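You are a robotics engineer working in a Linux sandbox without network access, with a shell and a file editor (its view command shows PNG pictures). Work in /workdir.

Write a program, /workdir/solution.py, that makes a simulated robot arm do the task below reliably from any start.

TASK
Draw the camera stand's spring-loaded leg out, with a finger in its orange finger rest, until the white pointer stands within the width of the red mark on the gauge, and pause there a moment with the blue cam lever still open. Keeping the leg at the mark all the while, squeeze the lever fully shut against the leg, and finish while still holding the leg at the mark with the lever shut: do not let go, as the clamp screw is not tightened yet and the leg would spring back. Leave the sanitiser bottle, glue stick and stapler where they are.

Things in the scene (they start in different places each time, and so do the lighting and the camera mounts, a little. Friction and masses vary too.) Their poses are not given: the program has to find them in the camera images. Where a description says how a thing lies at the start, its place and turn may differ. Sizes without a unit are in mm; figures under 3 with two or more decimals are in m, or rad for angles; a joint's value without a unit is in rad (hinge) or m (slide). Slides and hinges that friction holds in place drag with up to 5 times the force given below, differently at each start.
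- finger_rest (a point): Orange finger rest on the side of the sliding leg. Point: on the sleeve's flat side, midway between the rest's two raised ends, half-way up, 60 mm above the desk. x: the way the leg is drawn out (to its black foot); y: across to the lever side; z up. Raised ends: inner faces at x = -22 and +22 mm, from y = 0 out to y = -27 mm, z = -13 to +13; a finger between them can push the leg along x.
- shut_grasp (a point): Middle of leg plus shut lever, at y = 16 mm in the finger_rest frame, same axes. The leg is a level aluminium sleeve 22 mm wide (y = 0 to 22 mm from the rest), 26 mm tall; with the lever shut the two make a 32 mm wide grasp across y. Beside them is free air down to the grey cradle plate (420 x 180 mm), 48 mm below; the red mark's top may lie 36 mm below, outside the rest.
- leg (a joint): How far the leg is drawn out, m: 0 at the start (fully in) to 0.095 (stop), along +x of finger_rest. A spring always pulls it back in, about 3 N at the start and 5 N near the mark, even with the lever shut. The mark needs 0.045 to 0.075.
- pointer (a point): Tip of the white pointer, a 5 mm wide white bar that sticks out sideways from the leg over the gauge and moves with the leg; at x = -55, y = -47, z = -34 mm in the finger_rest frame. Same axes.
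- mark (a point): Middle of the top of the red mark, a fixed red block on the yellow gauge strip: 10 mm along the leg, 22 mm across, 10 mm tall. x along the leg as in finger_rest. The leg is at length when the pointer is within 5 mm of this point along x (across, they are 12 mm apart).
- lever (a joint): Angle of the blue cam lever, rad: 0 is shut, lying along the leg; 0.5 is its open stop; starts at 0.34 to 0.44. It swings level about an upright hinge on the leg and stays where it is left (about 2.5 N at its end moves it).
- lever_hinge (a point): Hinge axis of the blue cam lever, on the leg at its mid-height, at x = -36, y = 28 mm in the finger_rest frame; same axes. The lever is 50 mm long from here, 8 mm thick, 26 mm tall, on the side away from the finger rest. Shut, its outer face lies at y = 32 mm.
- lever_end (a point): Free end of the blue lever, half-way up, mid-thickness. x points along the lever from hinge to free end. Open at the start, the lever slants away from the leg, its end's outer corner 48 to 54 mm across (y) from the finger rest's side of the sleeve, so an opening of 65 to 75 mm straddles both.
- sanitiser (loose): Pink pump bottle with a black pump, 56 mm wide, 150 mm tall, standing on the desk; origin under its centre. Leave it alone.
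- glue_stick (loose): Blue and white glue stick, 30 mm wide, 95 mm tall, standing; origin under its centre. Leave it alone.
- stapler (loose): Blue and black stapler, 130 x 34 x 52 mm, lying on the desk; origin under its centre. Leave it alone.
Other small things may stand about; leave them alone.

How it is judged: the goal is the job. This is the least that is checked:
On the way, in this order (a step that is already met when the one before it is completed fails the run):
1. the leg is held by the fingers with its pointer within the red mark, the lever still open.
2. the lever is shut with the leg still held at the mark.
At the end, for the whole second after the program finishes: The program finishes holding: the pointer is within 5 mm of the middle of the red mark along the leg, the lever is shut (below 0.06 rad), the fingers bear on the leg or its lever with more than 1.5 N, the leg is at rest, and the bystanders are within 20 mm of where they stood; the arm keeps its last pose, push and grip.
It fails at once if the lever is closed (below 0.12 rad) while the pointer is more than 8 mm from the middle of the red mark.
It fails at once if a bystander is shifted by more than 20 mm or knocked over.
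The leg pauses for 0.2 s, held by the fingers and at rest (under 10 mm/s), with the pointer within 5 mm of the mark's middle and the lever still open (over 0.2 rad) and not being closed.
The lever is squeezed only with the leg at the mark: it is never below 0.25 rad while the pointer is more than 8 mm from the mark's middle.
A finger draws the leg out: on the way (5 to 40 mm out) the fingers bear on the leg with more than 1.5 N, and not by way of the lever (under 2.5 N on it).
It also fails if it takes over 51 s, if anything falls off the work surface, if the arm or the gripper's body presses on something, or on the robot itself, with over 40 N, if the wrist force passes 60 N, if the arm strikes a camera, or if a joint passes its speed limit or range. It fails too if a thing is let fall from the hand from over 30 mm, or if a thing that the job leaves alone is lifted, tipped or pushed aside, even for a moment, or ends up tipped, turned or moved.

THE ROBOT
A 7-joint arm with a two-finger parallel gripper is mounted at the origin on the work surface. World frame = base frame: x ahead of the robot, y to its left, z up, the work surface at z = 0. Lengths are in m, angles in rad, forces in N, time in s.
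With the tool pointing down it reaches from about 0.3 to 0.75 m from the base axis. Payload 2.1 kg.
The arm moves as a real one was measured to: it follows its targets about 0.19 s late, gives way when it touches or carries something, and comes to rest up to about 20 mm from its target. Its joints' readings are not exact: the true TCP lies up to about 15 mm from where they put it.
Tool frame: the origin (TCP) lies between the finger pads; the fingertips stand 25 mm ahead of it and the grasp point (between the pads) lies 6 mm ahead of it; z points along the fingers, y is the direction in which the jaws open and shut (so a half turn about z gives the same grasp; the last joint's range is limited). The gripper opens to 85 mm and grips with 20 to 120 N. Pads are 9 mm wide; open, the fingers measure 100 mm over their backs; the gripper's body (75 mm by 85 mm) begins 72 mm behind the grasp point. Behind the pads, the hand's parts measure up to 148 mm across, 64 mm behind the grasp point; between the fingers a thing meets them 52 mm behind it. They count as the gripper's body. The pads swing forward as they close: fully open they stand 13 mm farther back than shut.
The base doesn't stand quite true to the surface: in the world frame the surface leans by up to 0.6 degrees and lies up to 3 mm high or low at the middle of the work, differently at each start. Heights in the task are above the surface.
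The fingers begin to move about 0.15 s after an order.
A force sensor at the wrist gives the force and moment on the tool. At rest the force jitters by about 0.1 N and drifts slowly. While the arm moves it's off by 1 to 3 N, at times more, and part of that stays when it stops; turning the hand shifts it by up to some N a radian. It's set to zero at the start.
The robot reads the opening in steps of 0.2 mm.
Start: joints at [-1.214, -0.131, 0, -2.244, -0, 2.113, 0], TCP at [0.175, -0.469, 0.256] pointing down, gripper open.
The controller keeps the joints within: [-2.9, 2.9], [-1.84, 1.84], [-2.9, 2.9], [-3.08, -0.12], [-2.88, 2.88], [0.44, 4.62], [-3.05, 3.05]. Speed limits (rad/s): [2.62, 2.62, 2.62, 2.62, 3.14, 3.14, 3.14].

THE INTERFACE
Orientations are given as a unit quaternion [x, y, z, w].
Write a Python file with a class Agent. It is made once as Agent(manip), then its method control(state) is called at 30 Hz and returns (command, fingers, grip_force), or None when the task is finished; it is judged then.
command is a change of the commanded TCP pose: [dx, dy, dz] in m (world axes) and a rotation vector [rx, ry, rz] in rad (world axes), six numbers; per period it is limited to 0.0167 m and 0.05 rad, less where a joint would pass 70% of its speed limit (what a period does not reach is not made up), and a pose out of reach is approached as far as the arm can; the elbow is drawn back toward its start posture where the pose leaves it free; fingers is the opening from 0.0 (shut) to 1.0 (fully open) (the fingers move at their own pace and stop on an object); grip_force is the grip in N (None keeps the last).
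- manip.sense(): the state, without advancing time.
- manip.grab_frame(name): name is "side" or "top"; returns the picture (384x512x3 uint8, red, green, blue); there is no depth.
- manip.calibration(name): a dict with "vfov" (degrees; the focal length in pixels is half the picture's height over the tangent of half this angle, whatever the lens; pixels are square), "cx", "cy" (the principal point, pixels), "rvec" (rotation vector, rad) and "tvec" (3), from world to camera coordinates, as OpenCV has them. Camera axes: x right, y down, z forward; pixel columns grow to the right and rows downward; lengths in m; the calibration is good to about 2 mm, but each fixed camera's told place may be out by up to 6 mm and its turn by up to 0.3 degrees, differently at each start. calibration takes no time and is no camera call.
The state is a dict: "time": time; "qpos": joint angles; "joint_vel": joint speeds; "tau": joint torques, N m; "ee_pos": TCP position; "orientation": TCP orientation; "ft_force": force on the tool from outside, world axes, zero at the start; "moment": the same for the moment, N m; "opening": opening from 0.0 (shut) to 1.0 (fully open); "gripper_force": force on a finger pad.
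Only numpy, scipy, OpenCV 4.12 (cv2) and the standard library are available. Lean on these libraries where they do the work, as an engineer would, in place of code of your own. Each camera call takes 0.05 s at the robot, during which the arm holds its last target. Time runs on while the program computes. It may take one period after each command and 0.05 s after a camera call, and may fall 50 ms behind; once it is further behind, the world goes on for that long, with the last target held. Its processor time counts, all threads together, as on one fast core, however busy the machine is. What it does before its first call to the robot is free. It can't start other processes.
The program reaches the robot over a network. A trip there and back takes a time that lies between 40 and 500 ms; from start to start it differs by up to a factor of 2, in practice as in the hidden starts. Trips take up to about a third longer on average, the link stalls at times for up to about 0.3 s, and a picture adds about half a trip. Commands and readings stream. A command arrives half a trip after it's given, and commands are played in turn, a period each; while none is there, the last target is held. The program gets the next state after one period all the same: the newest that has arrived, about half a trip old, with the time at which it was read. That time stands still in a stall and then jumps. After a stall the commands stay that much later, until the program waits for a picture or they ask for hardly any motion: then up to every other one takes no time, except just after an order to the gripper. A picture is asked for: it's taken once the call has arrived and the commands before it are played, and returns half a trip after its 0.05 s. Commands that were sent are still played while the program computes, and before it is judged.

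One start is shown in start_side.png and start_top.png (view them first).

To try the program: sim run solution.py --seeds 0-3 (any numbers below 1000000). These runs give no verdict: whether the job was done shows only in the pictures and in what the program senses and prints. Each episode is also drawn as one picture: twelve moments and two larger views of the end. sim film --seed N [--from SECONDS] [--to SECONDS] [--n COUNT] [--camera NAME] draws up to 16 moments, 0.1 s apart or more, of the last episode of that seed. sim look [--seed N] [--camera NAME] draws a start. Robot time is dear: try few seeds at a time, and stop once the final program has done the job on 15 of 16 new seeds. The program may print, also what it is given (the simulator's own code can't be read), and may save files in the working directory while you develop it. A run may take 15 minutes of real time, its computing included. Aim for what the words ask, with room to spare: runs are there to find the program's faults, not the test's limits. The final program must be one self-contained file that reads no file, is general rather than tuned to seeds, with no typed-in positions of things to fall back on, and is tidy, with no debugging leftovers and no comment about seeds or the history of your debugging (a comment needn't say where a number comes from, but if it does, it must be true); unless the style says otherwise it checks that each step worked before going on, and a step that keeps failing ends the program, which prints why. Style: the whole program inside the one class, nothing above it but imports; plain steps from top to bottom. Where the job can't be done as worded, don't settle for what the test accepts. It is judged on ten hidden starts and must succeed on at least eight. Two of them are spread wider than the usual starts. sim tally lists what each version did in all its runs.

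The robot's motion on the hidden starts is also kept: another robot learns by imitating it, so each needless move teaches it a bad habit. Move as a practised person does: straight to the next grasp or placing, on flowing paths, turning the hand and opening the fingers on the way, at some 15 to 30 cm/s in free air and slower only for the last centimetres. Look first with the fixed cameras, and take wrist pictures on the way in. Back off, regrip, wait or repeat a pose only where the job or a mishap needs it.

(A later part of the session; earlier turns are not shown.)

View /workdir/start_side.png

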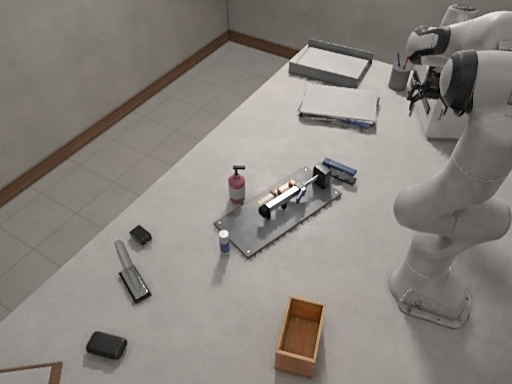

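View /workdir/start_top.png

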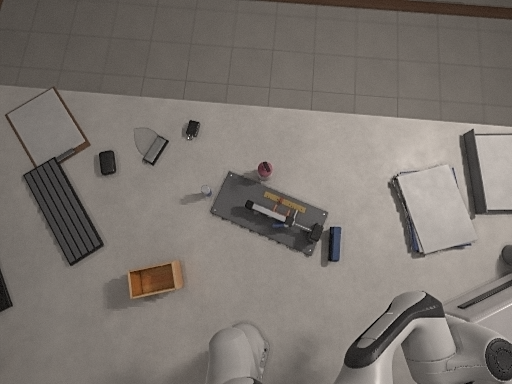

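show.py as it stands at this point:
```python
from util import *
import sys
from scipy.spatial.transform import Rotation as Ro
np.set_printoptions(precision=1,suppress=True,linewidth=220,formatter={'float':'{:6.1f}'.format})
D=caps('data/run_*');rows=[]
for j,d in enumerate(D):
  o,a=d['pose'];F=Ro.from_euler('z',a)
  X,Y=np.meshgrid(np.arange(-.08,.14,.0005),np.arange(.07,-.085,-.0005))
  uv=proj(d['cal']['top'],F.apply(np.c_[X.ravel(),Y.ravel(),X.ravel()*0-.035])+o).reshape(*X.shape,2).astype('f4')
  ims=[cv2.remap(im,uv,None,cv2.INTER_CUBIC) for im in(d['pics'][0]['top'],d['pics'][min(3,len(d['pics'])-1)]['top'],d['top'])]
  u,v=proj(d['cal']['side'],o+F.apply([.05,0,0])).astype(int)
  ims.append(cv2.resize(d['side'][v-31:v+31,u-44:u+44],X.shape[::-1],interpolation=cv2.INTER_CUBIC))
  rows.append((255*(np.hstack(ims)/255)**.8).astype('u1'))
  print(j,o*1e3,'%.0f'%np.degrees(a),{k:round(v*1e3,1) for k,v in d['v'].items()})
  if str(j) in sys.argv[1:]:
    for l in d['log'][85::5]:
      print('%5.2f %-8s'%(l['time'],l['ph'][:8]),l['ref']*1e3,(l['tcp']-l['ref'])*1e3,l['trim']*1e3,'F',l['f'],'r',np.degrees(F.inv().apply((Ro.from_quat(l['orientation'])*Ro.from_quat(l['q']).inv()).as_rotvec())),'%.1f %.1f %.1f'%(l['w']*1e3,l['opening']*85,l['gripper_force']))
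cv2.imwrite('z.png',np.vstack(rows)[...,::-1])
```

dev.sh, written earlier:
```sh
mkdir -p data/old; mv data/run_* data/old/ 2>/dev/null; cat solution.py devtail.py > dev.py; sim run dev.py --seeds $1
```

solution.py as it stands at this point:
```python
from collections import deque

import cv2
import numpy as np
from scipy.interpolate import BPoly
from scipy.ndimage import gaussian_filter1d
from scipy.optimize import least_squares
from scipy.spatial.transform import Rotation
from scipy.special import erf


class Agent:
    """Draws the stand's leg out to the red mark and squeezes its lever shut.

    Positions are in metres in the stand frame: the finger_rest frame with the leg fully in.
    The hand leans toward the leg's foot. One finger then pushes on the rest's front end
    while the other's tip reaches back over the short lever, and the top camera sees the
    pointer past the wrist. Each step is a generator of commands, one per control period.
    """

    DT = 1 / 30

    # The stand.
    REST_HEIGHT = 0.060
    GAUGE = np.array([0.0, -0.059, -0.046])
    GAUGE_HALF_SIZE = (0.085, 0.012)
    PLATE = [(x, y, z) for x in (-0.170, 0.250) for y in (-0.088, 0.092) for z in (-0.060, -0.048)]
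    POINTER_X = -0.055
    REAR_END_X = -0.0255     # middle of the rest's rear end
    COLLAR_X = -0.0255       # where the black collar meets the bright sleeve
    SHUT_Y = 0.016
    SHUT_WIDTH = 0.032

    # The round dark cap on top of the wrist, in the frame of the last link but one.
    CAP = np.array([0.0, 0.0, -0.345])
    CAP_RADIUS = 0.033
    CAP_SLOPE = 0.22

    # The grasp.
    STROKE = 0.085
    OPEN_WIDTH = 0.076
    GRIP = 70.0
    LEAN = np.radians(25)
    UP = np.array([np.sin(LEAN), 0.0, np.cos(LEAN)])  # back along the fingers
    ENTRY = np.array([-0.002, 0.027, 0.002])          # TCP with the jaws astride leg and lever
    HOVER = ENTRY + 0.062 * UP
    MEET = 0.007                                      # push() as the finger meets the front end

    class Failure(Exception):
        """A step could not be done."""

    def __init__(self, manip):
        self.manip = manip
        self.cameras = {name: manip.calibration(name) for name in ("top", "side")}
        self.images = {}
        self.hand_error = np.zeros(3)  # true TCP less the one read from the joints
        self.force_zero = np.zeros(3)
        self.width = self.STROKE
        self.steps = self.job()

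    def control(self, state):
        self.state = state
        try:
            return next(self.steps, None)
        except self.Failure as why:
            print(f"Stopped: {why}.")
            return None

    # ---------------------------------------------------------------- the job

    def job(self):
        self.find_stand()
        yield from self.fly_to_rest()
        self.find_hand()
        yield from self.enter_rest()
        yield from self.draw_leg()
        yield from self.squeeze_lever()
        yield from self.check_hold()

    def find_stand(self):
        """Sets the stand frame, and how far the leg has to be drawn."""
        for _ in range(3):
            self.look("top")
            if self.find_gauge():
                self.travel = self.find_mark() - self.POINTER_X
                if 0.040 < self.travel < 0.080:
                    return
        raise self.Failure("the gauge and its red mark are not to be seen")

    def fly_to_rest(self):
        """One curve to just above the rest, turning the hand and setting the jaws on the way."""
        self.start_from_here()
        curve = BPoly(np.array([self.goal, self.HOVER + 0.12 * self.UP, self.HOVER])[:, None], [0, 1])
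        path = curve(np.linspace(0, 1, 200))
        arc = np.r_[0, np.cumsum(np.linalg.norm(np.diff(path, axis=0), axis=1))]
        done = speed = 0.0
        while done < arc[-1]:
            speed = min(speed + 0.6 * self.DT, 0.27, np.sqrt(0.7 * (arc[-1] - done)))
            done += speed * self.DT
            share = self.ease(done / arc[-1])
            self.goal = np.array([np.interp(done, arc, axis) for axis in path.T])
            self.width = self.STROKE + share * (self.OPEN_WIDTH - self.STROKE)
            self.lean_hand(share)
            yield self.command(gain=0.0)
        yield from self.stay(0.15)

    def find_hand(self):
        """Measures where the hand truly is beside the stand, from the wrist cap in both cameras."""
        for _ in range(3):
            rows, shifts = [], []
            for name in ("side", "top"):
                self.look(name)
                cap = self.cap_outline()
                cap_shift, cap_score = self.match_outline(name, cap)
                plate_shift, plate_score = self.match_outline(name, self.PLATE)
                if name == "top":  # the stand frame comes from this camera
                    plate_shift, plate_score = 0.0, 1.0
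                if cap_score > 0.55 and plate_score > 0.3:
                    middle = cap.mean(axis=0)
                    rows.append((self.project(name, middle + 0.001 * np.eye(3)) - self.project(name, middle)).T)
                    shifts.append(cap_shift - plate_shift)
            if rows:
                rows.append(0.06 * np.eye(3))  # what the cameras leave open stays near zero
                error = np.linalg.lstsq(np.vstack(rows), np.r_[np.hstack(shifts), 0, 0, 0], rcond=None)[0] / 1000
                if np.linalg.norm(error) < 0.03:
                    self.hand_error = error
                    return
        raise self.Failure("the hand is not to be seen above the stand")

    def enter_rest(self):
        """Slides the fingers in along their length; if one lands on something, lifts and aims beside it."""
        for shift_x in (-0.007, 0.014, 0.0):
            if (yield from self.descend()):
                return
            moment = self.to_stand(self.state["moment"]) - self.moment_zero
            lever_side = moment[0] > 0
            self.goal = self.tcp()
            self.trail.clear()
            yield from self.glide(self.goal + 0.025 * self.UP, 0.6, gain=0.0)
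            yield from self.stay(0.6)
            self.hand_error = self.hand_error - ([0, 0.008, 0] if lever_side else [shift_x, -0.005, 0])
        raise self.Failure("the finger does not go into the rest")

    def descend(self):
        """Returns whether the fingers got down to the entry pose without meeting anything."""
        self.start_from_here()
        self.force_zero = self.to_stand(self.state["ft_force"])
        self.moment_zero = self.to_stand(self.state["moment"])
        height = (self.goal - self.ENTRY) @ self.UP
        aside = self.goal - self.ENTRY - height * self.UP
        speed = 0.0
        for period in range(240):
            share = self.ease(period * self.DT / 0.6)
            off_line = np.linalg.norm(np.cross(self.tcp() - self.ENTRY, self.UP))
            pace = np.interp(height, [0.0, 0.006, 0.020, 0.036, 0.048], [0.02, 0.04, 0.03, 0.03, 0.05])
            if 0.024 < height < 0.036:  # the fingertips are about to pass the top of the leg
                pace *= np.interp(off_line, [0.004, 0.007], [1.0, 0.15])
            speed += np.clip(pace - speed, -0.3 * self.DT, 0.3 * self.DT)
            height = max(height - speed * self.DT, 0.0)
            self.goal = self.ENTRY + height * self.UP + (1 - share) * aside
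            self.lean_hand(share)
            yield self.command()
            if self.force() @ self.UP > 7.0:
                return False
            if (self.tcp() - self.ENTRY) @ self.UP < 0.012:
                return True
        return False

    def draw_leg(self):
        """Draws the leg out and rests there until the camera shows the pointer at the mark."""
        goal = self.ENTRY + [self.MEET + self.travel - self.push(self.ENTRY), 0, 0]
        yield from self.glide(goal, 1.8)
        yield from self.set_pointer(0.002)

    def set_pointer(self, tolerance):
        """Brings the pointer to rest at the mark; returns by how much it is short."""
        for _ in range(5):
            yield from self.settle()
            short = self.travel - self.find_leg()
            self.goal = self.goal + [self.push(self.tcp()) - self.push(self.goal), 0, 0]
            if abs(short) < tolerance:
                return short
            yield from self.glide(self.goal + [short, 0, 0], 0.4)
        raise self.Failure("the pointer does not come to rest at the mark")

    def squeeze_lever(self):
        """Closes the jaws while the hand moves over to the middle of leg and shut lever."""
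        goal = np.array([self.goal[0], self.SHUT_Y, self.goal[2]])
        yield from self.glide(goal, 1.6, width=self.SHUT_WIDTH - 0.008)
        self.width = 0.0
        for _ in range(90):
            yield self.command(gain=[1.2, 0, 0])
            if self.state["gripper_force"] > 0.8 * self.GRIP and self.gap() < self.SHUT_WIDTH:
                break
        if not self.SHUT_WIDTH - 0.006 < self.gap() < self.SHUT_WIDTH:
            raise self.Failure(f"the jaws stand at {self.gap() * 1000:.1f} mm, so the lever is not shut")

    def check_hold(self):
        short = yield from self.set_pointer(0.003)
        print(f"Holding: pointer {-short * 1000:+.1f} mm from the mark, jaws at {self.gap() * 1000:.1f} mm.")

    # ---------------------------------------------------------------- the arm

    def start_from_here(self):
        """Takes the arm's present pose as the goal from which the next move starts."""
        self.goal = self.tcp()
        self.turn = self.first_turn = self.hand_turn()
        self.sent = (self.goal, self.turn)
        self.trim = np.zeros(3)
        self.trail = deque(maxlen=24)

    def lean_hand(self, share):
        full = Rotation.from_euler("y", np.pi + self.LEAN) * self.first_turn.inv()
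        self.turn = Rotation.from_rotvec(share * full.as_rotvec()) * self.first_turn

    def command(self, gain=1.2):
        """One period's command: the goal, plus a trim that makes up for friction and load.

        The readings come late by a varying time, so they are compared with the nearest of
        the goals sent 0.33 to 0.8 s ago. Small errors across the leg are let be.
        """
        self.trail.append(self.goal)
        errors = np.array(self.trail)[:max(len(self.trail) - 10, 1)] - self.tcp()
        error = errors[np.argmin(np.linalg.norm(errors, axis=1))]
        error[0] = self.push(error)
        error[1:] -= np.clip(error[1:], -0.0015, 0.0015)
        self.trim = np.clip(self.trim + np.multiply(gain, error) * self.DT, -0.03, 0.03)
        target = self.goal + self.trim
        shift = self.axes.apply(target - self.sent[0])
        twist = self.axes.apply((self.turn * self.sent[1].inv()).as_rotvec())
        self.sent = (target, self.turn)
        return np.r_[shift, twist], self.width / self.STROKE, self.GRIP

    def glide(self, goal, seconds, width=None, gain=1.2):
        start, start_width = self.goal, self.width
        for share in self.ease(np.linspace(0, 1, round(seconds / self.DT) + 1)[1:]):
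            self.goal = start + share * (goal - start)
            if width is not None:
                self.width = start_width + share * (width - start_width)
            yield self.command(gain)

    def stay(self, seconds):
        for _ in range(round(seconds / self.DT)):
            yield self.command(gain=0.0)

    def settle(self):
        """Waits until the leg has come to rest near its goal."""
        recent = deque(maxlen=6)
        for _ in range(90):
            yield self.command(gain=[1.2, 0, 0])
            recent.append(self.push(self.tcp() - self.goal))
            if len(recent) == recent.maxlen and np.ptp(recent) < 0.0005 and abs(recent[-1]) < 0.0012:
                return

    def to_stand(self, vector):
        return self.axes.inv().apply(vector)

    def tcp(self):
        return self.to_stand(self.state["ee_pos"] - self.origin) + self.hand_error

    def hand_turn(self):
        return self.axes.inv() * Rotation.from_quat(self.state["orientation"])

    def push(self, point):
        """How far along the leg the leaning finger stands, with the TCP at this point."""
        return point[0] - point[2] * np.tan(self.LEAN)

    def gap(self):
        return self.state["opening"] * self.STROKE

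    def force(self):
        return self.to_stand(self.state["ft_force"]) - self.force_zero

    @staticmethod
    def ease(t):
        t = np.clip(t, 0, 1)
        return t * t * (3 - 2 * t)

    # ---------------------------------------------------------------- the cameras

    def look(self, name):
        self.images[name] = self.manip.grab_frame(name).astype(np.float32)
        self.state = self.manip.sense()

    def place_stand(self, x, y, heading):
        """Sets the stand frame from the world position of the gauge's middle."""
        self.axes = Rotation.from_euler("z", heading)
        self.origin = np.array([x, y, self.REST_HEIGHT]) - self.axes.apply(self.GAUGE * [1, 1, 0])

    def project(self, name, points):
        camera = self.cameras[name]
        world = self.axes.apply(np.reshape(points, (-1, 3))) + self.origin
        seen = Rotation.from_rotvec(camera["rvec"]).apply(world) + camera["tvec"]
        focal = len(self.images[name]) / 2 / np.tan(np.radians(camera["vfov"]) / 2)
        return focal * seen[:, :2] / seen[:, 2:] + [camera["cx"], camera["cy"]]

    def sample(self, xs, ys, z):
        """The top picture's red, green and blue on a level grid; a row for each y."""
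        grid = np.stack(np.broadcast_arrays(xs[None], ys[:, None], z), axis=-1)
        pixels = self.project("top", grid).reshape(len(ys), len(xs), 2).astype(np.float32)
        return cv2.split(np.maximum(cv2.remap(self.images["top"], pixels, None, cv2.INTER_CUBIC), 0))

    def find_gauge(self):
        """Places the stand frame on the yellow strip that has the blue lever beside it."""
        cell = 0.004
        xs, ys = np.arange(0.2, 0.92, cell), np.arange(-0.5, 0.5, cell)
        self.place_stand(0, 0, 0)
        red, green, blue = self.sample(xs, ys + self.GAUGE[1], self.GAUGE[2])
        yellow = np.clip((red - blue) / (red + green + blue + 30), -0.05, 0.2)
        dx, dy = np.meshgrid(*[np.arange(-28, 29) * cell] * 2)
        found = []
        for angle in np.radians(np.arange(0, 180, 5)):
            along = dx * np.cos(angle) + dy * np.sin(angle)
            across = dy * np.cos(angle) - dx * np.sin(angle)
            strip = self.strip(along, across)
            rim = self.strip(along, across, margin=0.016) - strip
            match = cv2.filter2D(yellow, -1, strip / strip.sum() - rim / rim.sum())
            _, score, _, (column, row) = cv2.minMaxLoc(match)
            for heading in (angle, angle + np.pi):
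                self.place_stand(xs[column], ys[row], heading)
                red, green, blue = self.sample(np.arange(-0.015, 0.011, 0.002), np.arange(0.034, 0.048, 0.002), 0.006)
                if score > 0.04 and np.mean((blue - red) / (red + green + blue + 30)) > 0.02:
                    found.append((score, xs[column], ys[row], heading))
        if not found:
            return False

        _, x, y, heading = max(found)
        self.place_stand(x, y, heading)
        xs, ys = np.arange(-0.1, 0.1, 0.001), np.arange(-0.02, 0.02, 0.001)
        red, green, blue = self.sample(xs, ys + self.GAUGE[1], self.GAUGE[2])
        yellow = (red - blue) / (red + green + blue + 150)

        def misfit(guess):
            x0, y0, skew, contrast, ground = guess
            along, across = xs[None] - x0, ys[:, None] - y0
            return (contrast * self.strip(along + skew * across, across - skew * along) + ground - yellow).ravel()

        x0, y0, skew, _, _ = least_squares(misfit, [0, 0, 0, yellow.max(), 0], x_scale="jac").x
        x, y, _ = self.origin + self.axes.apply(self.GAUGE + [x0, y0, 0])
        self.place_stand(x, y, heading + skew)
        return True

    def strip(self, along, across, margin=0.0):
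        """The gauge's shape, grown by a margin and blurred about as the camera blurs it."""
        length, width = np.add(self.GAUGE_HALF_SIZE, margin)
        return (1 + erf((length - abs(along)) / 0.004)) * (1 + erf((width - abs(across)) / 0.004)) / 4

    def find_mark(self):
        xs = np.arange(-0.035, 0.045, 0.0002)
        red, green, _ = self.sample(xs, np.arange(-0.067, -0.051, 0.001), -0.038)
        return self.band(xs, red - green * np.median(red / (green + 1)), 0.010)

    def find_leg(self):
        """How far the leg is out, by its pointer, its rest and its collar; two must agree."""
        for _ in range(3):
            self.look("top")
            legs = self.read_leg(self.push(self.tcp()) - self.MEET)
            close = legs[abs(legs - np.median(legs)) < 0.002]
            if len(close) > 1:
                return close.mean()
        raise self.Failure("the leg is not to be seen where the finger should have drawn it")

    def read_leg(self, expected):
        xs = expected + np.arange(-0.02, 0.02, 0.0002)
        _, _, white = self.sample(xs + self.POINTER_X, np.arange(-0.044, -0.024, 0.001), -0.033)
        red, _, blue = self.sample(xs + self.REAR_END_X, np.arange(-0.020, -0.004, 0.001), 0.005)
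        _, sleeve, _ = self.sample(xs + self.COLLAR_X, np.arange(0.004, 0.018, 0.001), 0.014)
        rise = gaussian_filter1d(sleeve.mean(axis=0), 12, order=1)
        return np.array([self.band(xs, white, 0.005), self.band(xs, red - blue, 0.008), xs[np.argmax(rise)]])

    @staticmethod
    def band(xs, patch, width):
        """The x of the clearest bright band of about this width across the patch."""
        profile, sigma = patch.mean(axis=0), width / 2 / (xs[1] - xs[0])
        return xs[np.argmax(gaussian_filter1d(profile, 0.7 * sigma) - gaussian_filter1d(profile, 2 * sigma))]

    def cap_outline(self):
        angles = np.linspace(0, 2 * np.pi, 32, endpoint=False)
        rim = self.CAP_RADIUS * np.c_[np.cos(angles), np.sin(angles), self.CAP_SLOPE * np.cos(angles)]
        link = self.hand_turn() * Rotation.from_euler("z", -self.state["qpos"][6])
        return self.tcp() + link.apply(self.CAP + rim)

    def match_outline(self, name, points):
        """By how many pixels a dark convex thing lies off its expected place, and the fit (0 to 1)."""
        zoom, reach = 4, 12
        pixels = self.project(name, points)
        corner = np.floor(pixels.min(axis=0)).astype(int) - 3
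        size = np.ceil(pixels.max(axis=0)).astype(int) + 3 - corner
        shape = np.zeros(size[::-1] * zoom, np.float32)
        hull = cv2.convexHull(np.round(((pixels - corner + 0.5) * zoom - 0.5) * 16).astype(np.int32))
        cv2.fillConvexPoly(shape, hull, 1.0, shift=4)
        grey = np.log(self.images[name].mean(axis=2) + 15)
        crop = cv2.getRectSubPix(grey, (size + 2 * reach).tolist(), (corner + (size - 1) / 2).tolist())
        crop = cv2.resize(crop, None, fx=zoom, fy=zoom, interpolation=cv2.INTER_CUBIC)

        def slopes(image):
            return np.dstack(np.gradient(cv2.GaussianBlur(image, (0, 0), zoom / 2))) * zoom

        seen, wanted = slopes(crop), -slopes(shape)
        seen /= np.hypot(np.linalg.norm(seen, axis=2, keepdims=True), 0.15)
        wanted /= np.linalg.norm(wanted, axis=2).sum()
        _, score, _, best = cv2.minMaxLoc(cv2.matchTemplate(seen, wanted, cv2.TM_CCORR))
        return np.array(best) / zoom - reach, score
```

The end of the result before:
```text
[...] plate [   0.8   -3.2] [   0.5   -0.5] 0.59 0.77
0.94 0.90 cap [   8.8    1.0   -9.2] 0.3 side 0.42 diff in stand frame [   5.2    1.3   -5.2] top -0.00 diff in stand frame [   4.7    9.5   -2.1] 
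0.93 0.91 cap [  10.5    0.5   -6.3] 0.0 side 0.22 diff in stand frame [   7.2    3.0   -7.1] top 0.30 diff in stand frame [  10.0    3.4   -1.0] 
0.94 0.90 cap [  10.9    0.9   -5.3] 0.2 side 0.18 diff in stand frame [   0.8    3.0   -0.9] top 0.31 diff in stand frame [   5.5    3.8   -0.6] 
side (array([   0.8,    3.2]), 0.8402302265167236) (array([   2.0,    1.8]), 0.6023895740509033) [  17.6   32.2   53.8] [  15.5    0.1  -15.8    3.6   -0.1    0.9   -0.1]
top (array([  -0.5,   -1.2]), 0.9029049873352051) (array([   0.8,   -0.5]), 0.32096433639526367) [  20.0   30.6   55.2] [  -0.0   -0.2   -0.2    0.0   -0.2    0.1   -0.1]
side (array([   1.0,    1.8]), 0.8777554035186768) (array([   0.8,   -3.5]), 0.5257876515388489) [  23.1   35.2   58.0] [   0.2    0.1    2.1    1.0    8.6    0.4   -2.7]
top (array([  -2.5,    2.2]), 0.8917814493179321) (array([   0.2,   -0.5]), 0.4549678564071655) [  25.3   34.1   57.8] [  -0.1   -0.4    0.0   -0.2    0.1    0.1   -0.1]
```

```bash
cd /workdir; python3 - <<'E'
s=open('solution.py').read()
a=s.index("    def draw_leg(self):");b=s.index("    # ---------------------------------------------------------------- the arm")
s=s[:a]+'''    def draw_leg(self):
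        """Draws the leg out and rests there until the camera shows the pointer at the mark.

        The arm gives way to the spring, so the first pull ends about a centimetre short.
        """
        goal = self.ENTRY + [self.MEET + self.travel - self.push(self.ENTRY), 0, 0]
        yield from self.glide(goal, 1.6, gain=0.0)
        yield from self.come_to_rest(gain=0.0)
        yield from self.set_pointer(0.002)

    def set_pointer(self, tolerance):
        """Moves the leg by what the camera finds it short of the mark; returns what is left."""
        for _ in range(5):
            short = self.travel - self.find_leg()
            sag = np.array([self.push(self.goal - self.tcp()), 0, 0])
            self.goal, self.trim = self.goal - sag, self.trim + sag
            self.trail.clear()
            if abs(short) < tolerance:
                return short
            yield from self.glide(self.goal + [short, 0, 0], 0.5, gain=0.0)
            yield from self.come_to_rest(gain=[1.5, 0, 0])
        raise self.Failure("the pointer does not come to rest at the mark")

    def squeeze_lever(self):
        """Closes the jaws while the hand moves to the middle of leg and shut lever.

        The hand draws back as far as the pads swing forward, and the closing slows
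        while the hand is off its place along the leg.
        """
        start, progress = self.goal, 0.0
        self.trim = self.trim - [0.002, 0, 0]  # the joints' friction lets go as the arm moves
        for _ in range(240):
            off_mark = abs(self.push(self.tcp() - start))
            progress += self.DT / 2.2 * np.interp(off_mark, [0.0015, 0.003], [1.0, 0.1])
            share = self.ease(progress)
            self.width = self.OPEN_WIDTH + share * (self.SHUT_WIDTH - 0.004 - self.OPEN_WIDTH)
            swing = self.pad_swing(self.width) - self.pad_swing(self.OPEN_WIDTH)
            self.goal = start + 1.2 * swing * self.UP + [0, share * (self.SHUT_Y - start[1]), 0]
            if progress >= 1:
                self.width = 0.0
            yield self.command(gain=[1.5, 0, 0])
            if progress >= 1 and self.state["gripper_force"] > 0.8 * self.GRIP:
                break
        if not self.SHUT_WIDTH - 0.007 < self.gap() < self.SHUT_WIDTH - 0.001:
            raise self.Failure(f"the jaws stand at {self.gap() * 1000:.1f} mm, so the lever is not shut")

    def check_hold(self):
        yield from self.come_to_rest(gain=[1.5, 0, 0])
        short = yield from self.set_pointer(0.0025)
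        print(f"Holding: pointer {-short * 1000:+.1f} mm from the mark, jaws at {self.gap() * 1000:.1f} mm.")

'''+s[b:]
a=s.index("    def glide(");b=s.index("    def stay(")
s=s[:a]+'''    def glide(self, goal, seconds, gain):
        start = self.goal
        for share in self.ease(np.linspace(0, 1, round(seconds / self.DT) + 1)[1:]):
            self.goal = start + share * (goal - start)
            yield self.command(gain)

'''+s[b:]
a=s.index("    def settle(");b=s.index("    def to_stand(")
s=s[:a]+'''    def come_to_rest(self, gain):
        """Waits until the hand is still along the leg and, with the trim on, near its goal."""
        recent = deque(maxlen=5)
        for period in range(90):
            before = self.state["time"]
            yield self.command(gain)
            if self.state["time"] > before:
                recent.append(self.push(self.tcp() - self.goal))
            if period > 10 and len(recent) == recent.maxlen and np.ptp(recent) < 0.0007:
                if not np.any(gain) or abs(recent[-1]) < 0.0015:
                    return

'''+s[b:]
s=s.replace('''    @staticmethod
    def ease(t):''','''    @staticmethod
    def pad_swing(width):
        """How far the pads stand ahead of their links' pivots."""
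        return np.sqrt(0.057 ** 2 - (width / 2 - 0.006) ** 2)

    @staticmethod
    def ease(t):''')
open('solution.py','w').write(s)
E
cat >> show.py <<'E'
for j,d in enumerate(D):
  L=d['log'];P=lambda p:(p[0]-p[2]*np.tan(np.radians(25)))*1e3
  S=[l for l in L if l['ph'][:4] in('sque','chec')]
  if not S: continue
  e=np.array([P(l['tcp']-S[0]['ref']) for l in S]);E=[l for l in L if l['ph'][:5]=='enter']
  k=min(E,key=lambda l:abs(l['tcp'][2]-.027))
  print(j,'hand',d['hand']*1e3,'squeeze push %.1f..%.1f'%(e.min(),e.max()),'shut y-16 %.1f'%(L[-1]['tcp'][1]*1e3-16),'z %.1f %.1f'%(S[0]['tcp'][2]*1e3,L[-1]['tcp'][2]*1e3),'entry off %.1f %.1f'%(P(k['tcp']-k['ref']),(k['tcp']-k['ref'])[1]*1e3),'Fin %.1f'%max(np.linalg.norm(l['f']) for l in E),'F',L[-1]['f'],'gf %.0f'%max(l['gripper_force'] for l in S if l['opening']*85>35),'t',np.array([E[0]['time'],E[-1]['time'],S[0]['time'],L[-1]['time']]))
E
bash dev.sh 10-15 | grep -v drawn; python3 show.py 5
```

View /workdir/z.png

```text
seed 10: ran (17.93 s, 0.13 s of it while the program computed)
  peaks (forces smoothed over 0.04 s; joint_speed as a share of its limit): {'wrist_N': 9.21, 'joint_speed': 0.49}
  printed:
    t 9.9 short [2.  3.  2.6] leg-expected 4.8
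    t 11.6 short [1.3 2.1 1.5] leg-expected 4.4
    t 15.4 short [0.4 0.2 0.4] leg-expected 5.2
    Holding: pointer -0.3 mm from the mark, jaws at 28.0 mm.
    hand [-1.   0.6 -3.6] F [-4.1 -6.7  0.5]
seed 11: ran (15.73 s, 0.17 s of it while the program computed)
  peaks (forces smoothed over 0.04 s; joint_speed as a share of its limit): {'wrist_N': 7.51, 'joint_speed': 0.5}
  printed:
    t 9.7 short [-0.2  0.4 -1. ] leg-expected 8.4
    t 13.3 short [-0.   0.4 -0.8] leg-expected 8.2
    Holding: pointer +0.2 mm from the mark, jaws at 28.0 mm.
    hand [-6.2  8.9  9.1] F [-3.9 -4.5  0.6]
seed 12: ran (17.97 s, 0.19 s of it while the program computed)
  peaks (forces smoothed over 0.04 s; joint_speed as a share of its limit): {'wrist_N': 7.97, 'joint_speed': 0.43}
  printed:
    t 10.0 short [8.7 8.7 7.7] leg-expected 4.8
    t 11.8 short [0.8 0.8 0.2] leg-expected 4.6
    t 15.5 short [ 0.2  0.2 -0.8] leg-expected 5.2
    Holding: pointer +0.2 mm from the mark, jaws at 28.0 mm.
    hand [ 2.   2.  -2.2] F [-4.6 -5.2 -0.9]
seed 13: ran (19.61 s, 0.18 s of it while the program computed)
  peaks (forces smoothed over 0.04 s; joint_speed as a share of its limit): {'wrist_N': 8.17, 'joint_speed': 0.43}
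  printed:
    t 11.0 short [12.5 12.5 11.9] leg-expected 4.2
    t 12.9 short [0.6 1.8 0.4] leg-expected 4.4
    t 16.9 short [-0.1  0.3 -0.7] leg-expected 5.0
    Holding: pointer +0.1 mm from the mark, jaws at 28.0 mm.
    hand [ 4.9 -0.1 -2.8] F [-4.4 -5.4 -1.1]
seed 14: ran (17.85 s, 0.13 s of it while the program computed)
  peaks (forces smoothed over 0.04 s; joint_speed as a share of its limit): {'wrist_N': 6.37, 'joint_speed': 0.66}
  printed:
    t 9.8 short [15.9 15.7 14.7] leg-expected -0.2
    t 11.5 short [1.1 0.7 0.5] leg-expected -0.0
    t 15.2 short [1.9 1.1 0.7] leg-expected -0.0
    Holding: pointer -1.2 mm from the mark, jaws at 27.2 mm.
    hand [ 7.5  1.9 -4.2] F [-4.5 -0.1  2.7]
seed 15: ran (17.7 s, 0.18 s of it while the program computed)
  peaks (forces smoothed over 0.04 s; joint_speed as a share of its limit): {'wrist_N': 8.12, 'joint_speed': 0.45}
  printed:
    t 10.2 short [13.  12.8 12.8] leg-expected 3.2
    t 11.9 short [0.5 1.5 0.1] leg-expected 3.0
    t 15.4 short [ 0.1  0.1 -0.7] leg-expected 3.4
    Holding: pointer +0.2 mm from the mark, jaws at 27.7 mm.
    hand [ 2.8  4.2 -2.6] F [-5.3 -4.8 -1.2]
6 run
0 [ 482.6  -11.5   60.0] 65 {'travel': 51.2}
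1 [ 628.7   73.8   60.0] 73 {'travel': 55.0}
2 [ 590.4 -155.5   60.0] 71 {'travel': 59.2}
3 [ 646.7  189.1   60.0] 77 {'travel': 46.2}
4 [ 516.3   18.7   60.0] 110 {'travel': 63.8}
5 [ 627.9  127.8   60.0] 66 {'travel': 61.4}
 3.25 fly_to_r [ -29.7   41.1  119.0] [-149.9   38.0   40.5] [   0.0    0.0    0.0] F [   0.1    0.4   -0.5] r [  -0.0   -2.5    9.5] 76.3 77.8 0.0
 3.39 fly_to_r [   4.3   33.9  102.6] [-145.9   38.1   53.9] [   0.0    0.0    0.0] F [  -0.3    0.2    0.5] r [  -0.4   -2.4    8.3] 76.1 77.3 0.0
 3.62 fly_to_r [  24.1   29.0   83.1] [-105.6   29.1   60.3] [   0.0    0.0    0.0] F [  -0.4    1.2    1.4] r [  -0.4   -2.2    5.1] 76.0 76.6 0.0
 3.75 fly_to_r [  26.6   27.2   65.4] [ -79.2   25.1   65.7] [   0.0    0.0    0.0] F [   0.7    1.1    1.3] r [  -0.0   -1.9    3.9] 76.0 76.3 0.0
 3.94 fly_to_r [  24.2   27.0   58.2] [ -46.3   18.2   54.8] [   0.0    0.0    0.0] F [  -1.6    0.1    0.7] r [   0.4   -1.3    2.5] 76.0 76.1 0.0
 5.15 enter_re [  21.7   33.0   51.4] [   0.1    0.0    0.3] [   0.0    0.0    0.0] F [   0.0    0.0    0.0] r [   0.0    0.0    0.0] 76.0 76.1 0.0
 5.29 enter_re [  18.9   31.9   45.7] [   2.8    1.1    6.0] [   0.0    0.0    0.0] F [   0.1   -0.2   -0.1] r [   0.0    0.3   -0.0] 76.0 76.1 0.0
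 5.48 enter_re [  15.5   29.5   39.0] [   6.3    3.5   12.7] [   0.0    0.0    0.0] F [   0.1   -0.1    0.1] r [   0.1    0.8   -0.0] 76.0 76.1 0.0
 5.64 enter_re [  12.9   27.4   33.9] [   8.6    5.4   16.3] [   0.0    0.0    0.0] F [   0.6    0.2   -0.5] r [   0.2    1.3   -0.3] 76.0 76.1 0.0
 5.79 enter_re [  11.2   27.0   30.3] [  10.3    3.2   16.6] [  -0.3    0.0    0.0] F [   0.2    0.2   -0.1] r [  -0.0    1.1   -0.7] 76.0 76.1 0.0
 5.96 enter_re [   9.1   27.0   25.8] [  11.4   -0.7   15.8] [  -0.9    0.5    0.0] F [   0.3   -0.3   -1.0] r [  -0.2    0.5   -0.8] 76.0 76.1 0.0
 6.13 enter_re [   7.0   27.0   21.3] [  10.8   -3.9   13.2] [  -1.7    1.1    0.0] F [  -0.3    0.6   -0.3] r [  -0.2    0.0   -0.9] 76.0 76.1 0.0
 6.30 enter_re [   4.9   27.0   16.7] [  10.9   -5.0   12.7] [  -2.6    1.8    0.0] F [  -0.4   -0.0    0.7] r [  -0.1   -0.1   -0.9] 76.0 76.1 0.0
 6.48 enter_re [   2.4   27.0   11.5] [  11.6   -4.7   12.4] [  -3.7    2.4    0.1] F [  -0.2   -0.2   -0.5] r [  -0.1   -0.0   -0.9] 76.0 76.1 0.0
 6.57 enter_re [  -0.2   27.0    5.8] [  13.4   -4.5   15.6] [  -4.9    3.1    0.3] F [   0.3    0.7   -0.2] r [  -0.2   -0.0   -0.9] 76.0 76.1 0.0
 6.57 enter_re [  -2.0   27.0    2.0] [  15.1   -4.5   19.3] [  -6.2    3.7    0.5] F [   0.3    0.7   -0.2] r [  -0.2   -0.0   -0.9] 76.0 76.1 0.0
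 6.97 draw_leg [  -1.9   27.0    2.0] [   8.2   -3.7    9.3] [  -6.9    4.1    0.6] F [   0.1    0.5   -0.3] r [  -0.2    0.1   -0.9] 76.0 76.1 0.0
 7.13 draw_leg [   1.1   27.0    2.0] [   3.8   -3.1    7.1] [  -6.9    4.1    0.6] F [   0.3   -0.2    0.0] r [  -0.2    0.1   -0.9] 76.0 76.1 0.0
 7.29 draw_leg [   7.5   27.0    2.0] [  -5.2   -3.0    3.6] [  -6.9    4.1    0.6] F [  -0.9    0.1    0.8] r [  -0.2    0.1   -0.8] 76.0 76.1 0.0
 7.47 draw_leg [  16.5   27.0    2.0] [ -18.1   -2.5   -1.5] [  -6.9    4.1    0.6] F [  -0.0    0.2    0.1] r [  -0.2    0.1   -0.8] 76.0 76.1 0.0
 7.65 draw_leg [  27.0   27.0    2.0] [ -30.2   -1.8   -2.7] [  -6.9    4.1    0.6] F [  -0.4    0.1    0.1] r [  -0.2    0.2   -0.9] 76.0 76.1 0.0
 7.82 draw_leg [  38.1   27.0    2.0] [ -39.8   -0.6   -1.7] [  -6.9    4.1    0.6] F [  -0.3   -0.1    0.1] r [  -0.2    0.2   -0.8] 76.0 76.1 0.0
 7.98 draw_leg [  48.8   27.0    2.0] [ -47.0    2.6   -1.6] [  -6.9    4.1    0.6] F [  -0.3    0.5   -0.9] r [  -0.2    0.1   -0.8] 76.0 76.1 0.0
 8.14 draw_leg [  58.2   27.0    2.0] [ -53.9    2.9   -0.3] [  -6.9    4.1    0.6] F [  -3.7   -1.1   -2.0] r [  -0.5    0.2   -0.7] 76.0 76.1 1.7
 8.31 draw_leg [  65.2   27.0    2.0] [ -56.1    2.9   -0.1] [  -6.9    4.1    0.6] F [  -4.4    0.4   -2.3] r [  -0.6   -0.0   -0.8] 76.0 76.1 1.6
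 8.48 draw_leg [  69.0   27.0    2.0] [ -49.3    2.9    0.0] [  -6.9    4.1    0.6] F [  -5.1   -1.6   -1.4] r [  -0.8   -0.3   -0.8] 76.0 76.1 1.6
 8.65 draw_leg [  69.3   27.0    2.0] [ -39.4    2.7    0.2] [  -6.9    4.1    0.6] F [  -4.2   -0.3   -1.2] r [  -0.8   -0.3   -0.7] 76.0 76.1 1.9
 8.68 draw_leg [  69.3   27.0    2.0] [ -37.9    2.7    0.2] [  -6.9    4.1    0.6] F [  -4.5    0.1   -1.6] r [  -0.8   -0.3   -0.7] 76.0 76.1 1.9
 8.98 draw_leg [  69.3   27.0    2.0] [ -22.5    2.6    0.4] [  -6.9    4.1    0.6] F [  -4.8   -0.3   -0.9] r [  -0.9   -0.1   -0.9] 76.0 76.1 2.2
 9.15 draw_leg [  69.3   27.0    2.0] [ -17.6    2.6    0.5] [  -6.9    4.1    0.6] F [  -4.4   -0.2   -0.5] r [  -0.9   -0.1   -1.0] 76.0 76.1 2.3
 9.18 draw_leg [  69.3   27.0    2.0] [ -17.2    2.5    0.6] [  -6.9    4.1    0.6] F [  -4.4   -0.0    0.3] r [  -0.9   -0.1   -1.0] 76.0 76.1 2.3
 9.45 draw_leg [  69.3   27.0    2.0] [ -15.7    2.5    0.6] [  -6.9    4.1    0.6] F [  -4.9    0.7   -0.1] r [  -0.8   -0.1   -1.1] 76.0 76.1 2.3
10.29 draw_leg [  54.7   27.0    2.0] [  -1.0    2.7    0.7] [   9.1    4.1    0.6] F [  -4.4    0.3   -0.4] r [  -0.7    0.0   -1.1] 76.0 76.1 2.6
10.46 draw_leg [  60.4   27.0    2.0] [  -6.7    2.7    0.7] [   9.1    4.1    0.6] F [  -4.5    0.3   -0.3] r [  -0.8    0.0   -1.1] 76.0 76.1 2.6
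10.62 draw_leg [  65.6   27.0    2.0] [ -11.8    2.7    0.7] [   9.1    4.1    0.6] F [  -5.1    0.6   -0.3] r [  -0.7   -0.0   -1.1] 76.0 76.1 2.6
10.78 draw_leg [  66.2   27.0    2.0] [ -11.0    2.7    0.8] [   9.2    4.1    0.6] F [  -5.2    0.4   -0.6] r [  -0.7   -0.1   -1.1] 76.0 76.1 2.7
10.93 draw_leg [  66.2   27.0    2.0] [  -7.1    2.7    0.9] [   9.3    4.1    0.6] F [  -5.5    0.0   -0.9] r [  -0.7   -0.0   -1.1] 76.0 76.1 2.9
11.12 draw_leg [  66.2   27.0    2.0] [  -2.1    2.6    0.9] [   9.3    4.1    0.6] F [  -5.1    0.8    0.1] r [  -0.8    0.0   -1.1] 76.0 76.1 2.9
11.28 draw_leg [  66.2   27.0    2.0] [  -0.3    2.6    0.9] [   9.4    4.1    0.6] F [  -5.2    0.5    0.6] r [  -0.8    0.1   -1.1] 76.0 76.1 2.8
11.96 squeeze_ [  65.9   26.9    2.1] [   0.4    2.7    0.9] [   7.8    4.1    0.6] F [  -5.7    0.5    0.3] r [  -0.8    0.0   -1.2] 75.7 76.1 2.9
12.11 squeeze_ [  66.2   26.6    2.7] [   0.2    3.1    0.3] [   7.8    4.1    0.6] F [  -5.8    0.6    0.4] r [  -0.8    0.0   -1.1] 74.1 76.1 2.9
12.27 squeeze_ [  66.6   25.9    3.7] [  -0.3    3.7   -0.7] [   7.8    4.1    0.6] F [  -5.4    0.5    0.3] r [  -0.8    0.0   -1.2] 71.1 76.1 2.8
12.48 squeeze_ [  67.2   25.0    4.9] [  -0.9    4.5   -1.8] [   7.8    4.1    0.6] F [  -4.4    0.0    0.6] r [  -0.7    0.0   -1.1] 67.2 75.6 3.0
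12.67 squeeze_ [  67.8   23.9    6.3] [  -1.8    4.6   -2.5] [   7.9    4.1    0.6] F [  -4.3   -0.3   -0.4] r [  -0.8    0.0   -1.1] 62.6 73.8 2.5
12.82 squeeze_ [  68.4   22.7    7.6] [  -2.5    4.4   -3.0] [   8.1    4.1    0.6] F [  -3.7   -1.6   -0.7] r [  -0.8   -0.0   -1.0] 57.4 70.7 2.4
12.99 squeeze_ [  69.0   21.5    8.7] [  -2.7    3.7   -3.2] [   8.4    4.1    0.6] F [  -4.6   -2.0   -0.3] r [  -1.0   -0.1   -1.0] 52.0 66.7 2.2
13.13 squeeze_ [  69.5   20.3    9.8] [  -2.9    2.9   -3.3] [   8.7    4.1    0.6] F [  -4.9   -1.3   -0.2] r [  -1.1   -0.2   -1.0] 46.6 62.7 2.1
13.32 squeeze_ [  69.8   19.1   10.6] [  -2.9    1.2   -2.8] [   9.1    4.1    0.6] F [  -5.1   -3.3   -0.7] r [  -1.2   -0.2   -0.9] 41.6 56.6 2.2
13.47 squeeze_ [  70.1   18.1   11.2] [  -2.8   -0.2   -2.5] [   9.5    4.1    0.6] F [  -4.6   -2.0   -1.8] r [  -1.3   -0.2   -0.9] 37.2 52.1 1.8
13.66 squeeze_ [  70.3   17.2   11.6] [  -2.4   -1.7   -1.9] [   9.9    4.1    0.6] F [  -5.0   -4.9   -2.5] r [  -1.4   -0.2   -1.0] 33.4 46.3 18.0
13.75 squeeze_ [  70.4   16.6   11.9] [  -2.4   -2.4   -1.8] [  10.3    4.1    0.6] F [  -4.6   -4.1   -0.1] r [  -1.5   -0.3   -1.2] 30.4 43.5 17.1
13.96 squeeze_ [  70.5   16.1   12.0] [  -1.9   -4.8   -1.3] [  10.7    4.1    0.6] F [  -5.1   -5.0   -2.0] r [  -1.7   -0.3   -1.3] 28.5 37.8 12.7
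14.16 squeeze_ [  70.5   16.0   12.1] [  -1.1   -6.9   -0.9] [  10.9    4.1    0.6] F [  -5.1   -5.8   -2.3] r [  -1.9   -0.3   -1.3] 0.0 33.1 11.3
14.30 squeeze_ [  70.5   16.0   12.1] [  -0.7   -8.0   -0.6] [  11.0    4.1    0.6] F [  -5.3   -4.9   -1.7] r [  -1.9   -0.3   -1.3] 0.0 31.0 20.9
14.49 squeeze_ [  70.5   16.0   12.1] [  -0.4   -8.4   -0.4] [  11.1    4.1    0.6] F [  -5.0   -4.8   -1.3] r [  -1.9   -0.2   -1.3] 0.0 29.4 45.7
14.66 check_ho [  70.5   16.0   12.1] [  -0.1   -8.8   -0.2] [  11.1    4.1    0.6] F [  -5.1   -5.4   -0.5] r [  -1.9   -0.3   -1.5] 0.0 27.7 70.0
14.82 check_ho [  70.5   16.0   12.1] [  -0.1   -8.8   -0.2] [  11.1    4.1    0.6] F [  -5.1   -4.7   -1.2] r [  -1.9   -0.2   -1.5] 0.0 27.7 69.6
14.98 check_ho [  70.5   16.0   12.1] [  -0.1   -8.8   -0.2] [  11.1    4.1    0.6] F [  -5.1   -4.8   -1.3] r [  -1.9   -0.2   -1.5] 0.0 27.7 69.6
0 hand [  -6.2    8.9    9.1] squeeze push -1.3..0.3 shut y-16 -7.1 z 6.7 15.3 entry off -1.3 -5.5 Fin 1.5 F [  -4.0   -4.7    0.7] gf 24 t [   4.5    7.0    9.7   12.8]
1 hand [   2.0    2.0   -2.2] squeeze push -1.4..0.2 shut y-16 -7.3 z 3.8 12.8 entry off 2.7 -4.7 Fin 1.5 F [  -4.7   -4.9   -0.9] gf 35 t [   5.2    7.1   11.8   14.9]
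2 hand [  -1.0    0.6   -3.6] squeeze push -0.5..0.4 shut y-16 -9.1 z 3.3 12.2 entry off -1.5 -4.8 Fin 1.0 F [  -4.2   -6.5    0.8] gf 18 t [   4.6    6.8   11.6   14.7]
3 hand [   4.9   -0.1   -2.8] squeeze push -1.7..0.1 shut y-16 -5.8 z 2.9 12.1 entry off 6.1 -6.9 Fin 1.7 F [  -4.7   -5.1   -1.6] gf 20 t [   5.7    8.0   12.9   16.2]
4 hand [   7.5    1.9   -4.2] squeeze push -0.8..0.0 shut y-16 -3.7 z 2.4 12.4 entry off 0.8 0.3 Fin 1.8 F [  -4.4   -0.8    1.3] gf 10 t [   4.6    6.9   11.5   14.6]
5 hand [   2.8    4.2   -2.6] squeeze push -1.7..0.1 shut y-16 -8.8 z 3.0 11.9 entry off 5.4 -5.0 Fin 1.3 F [  -5.1   -4.8   -1.3] gf 18 t [   5.2    6.9   11.9   15.0]
```

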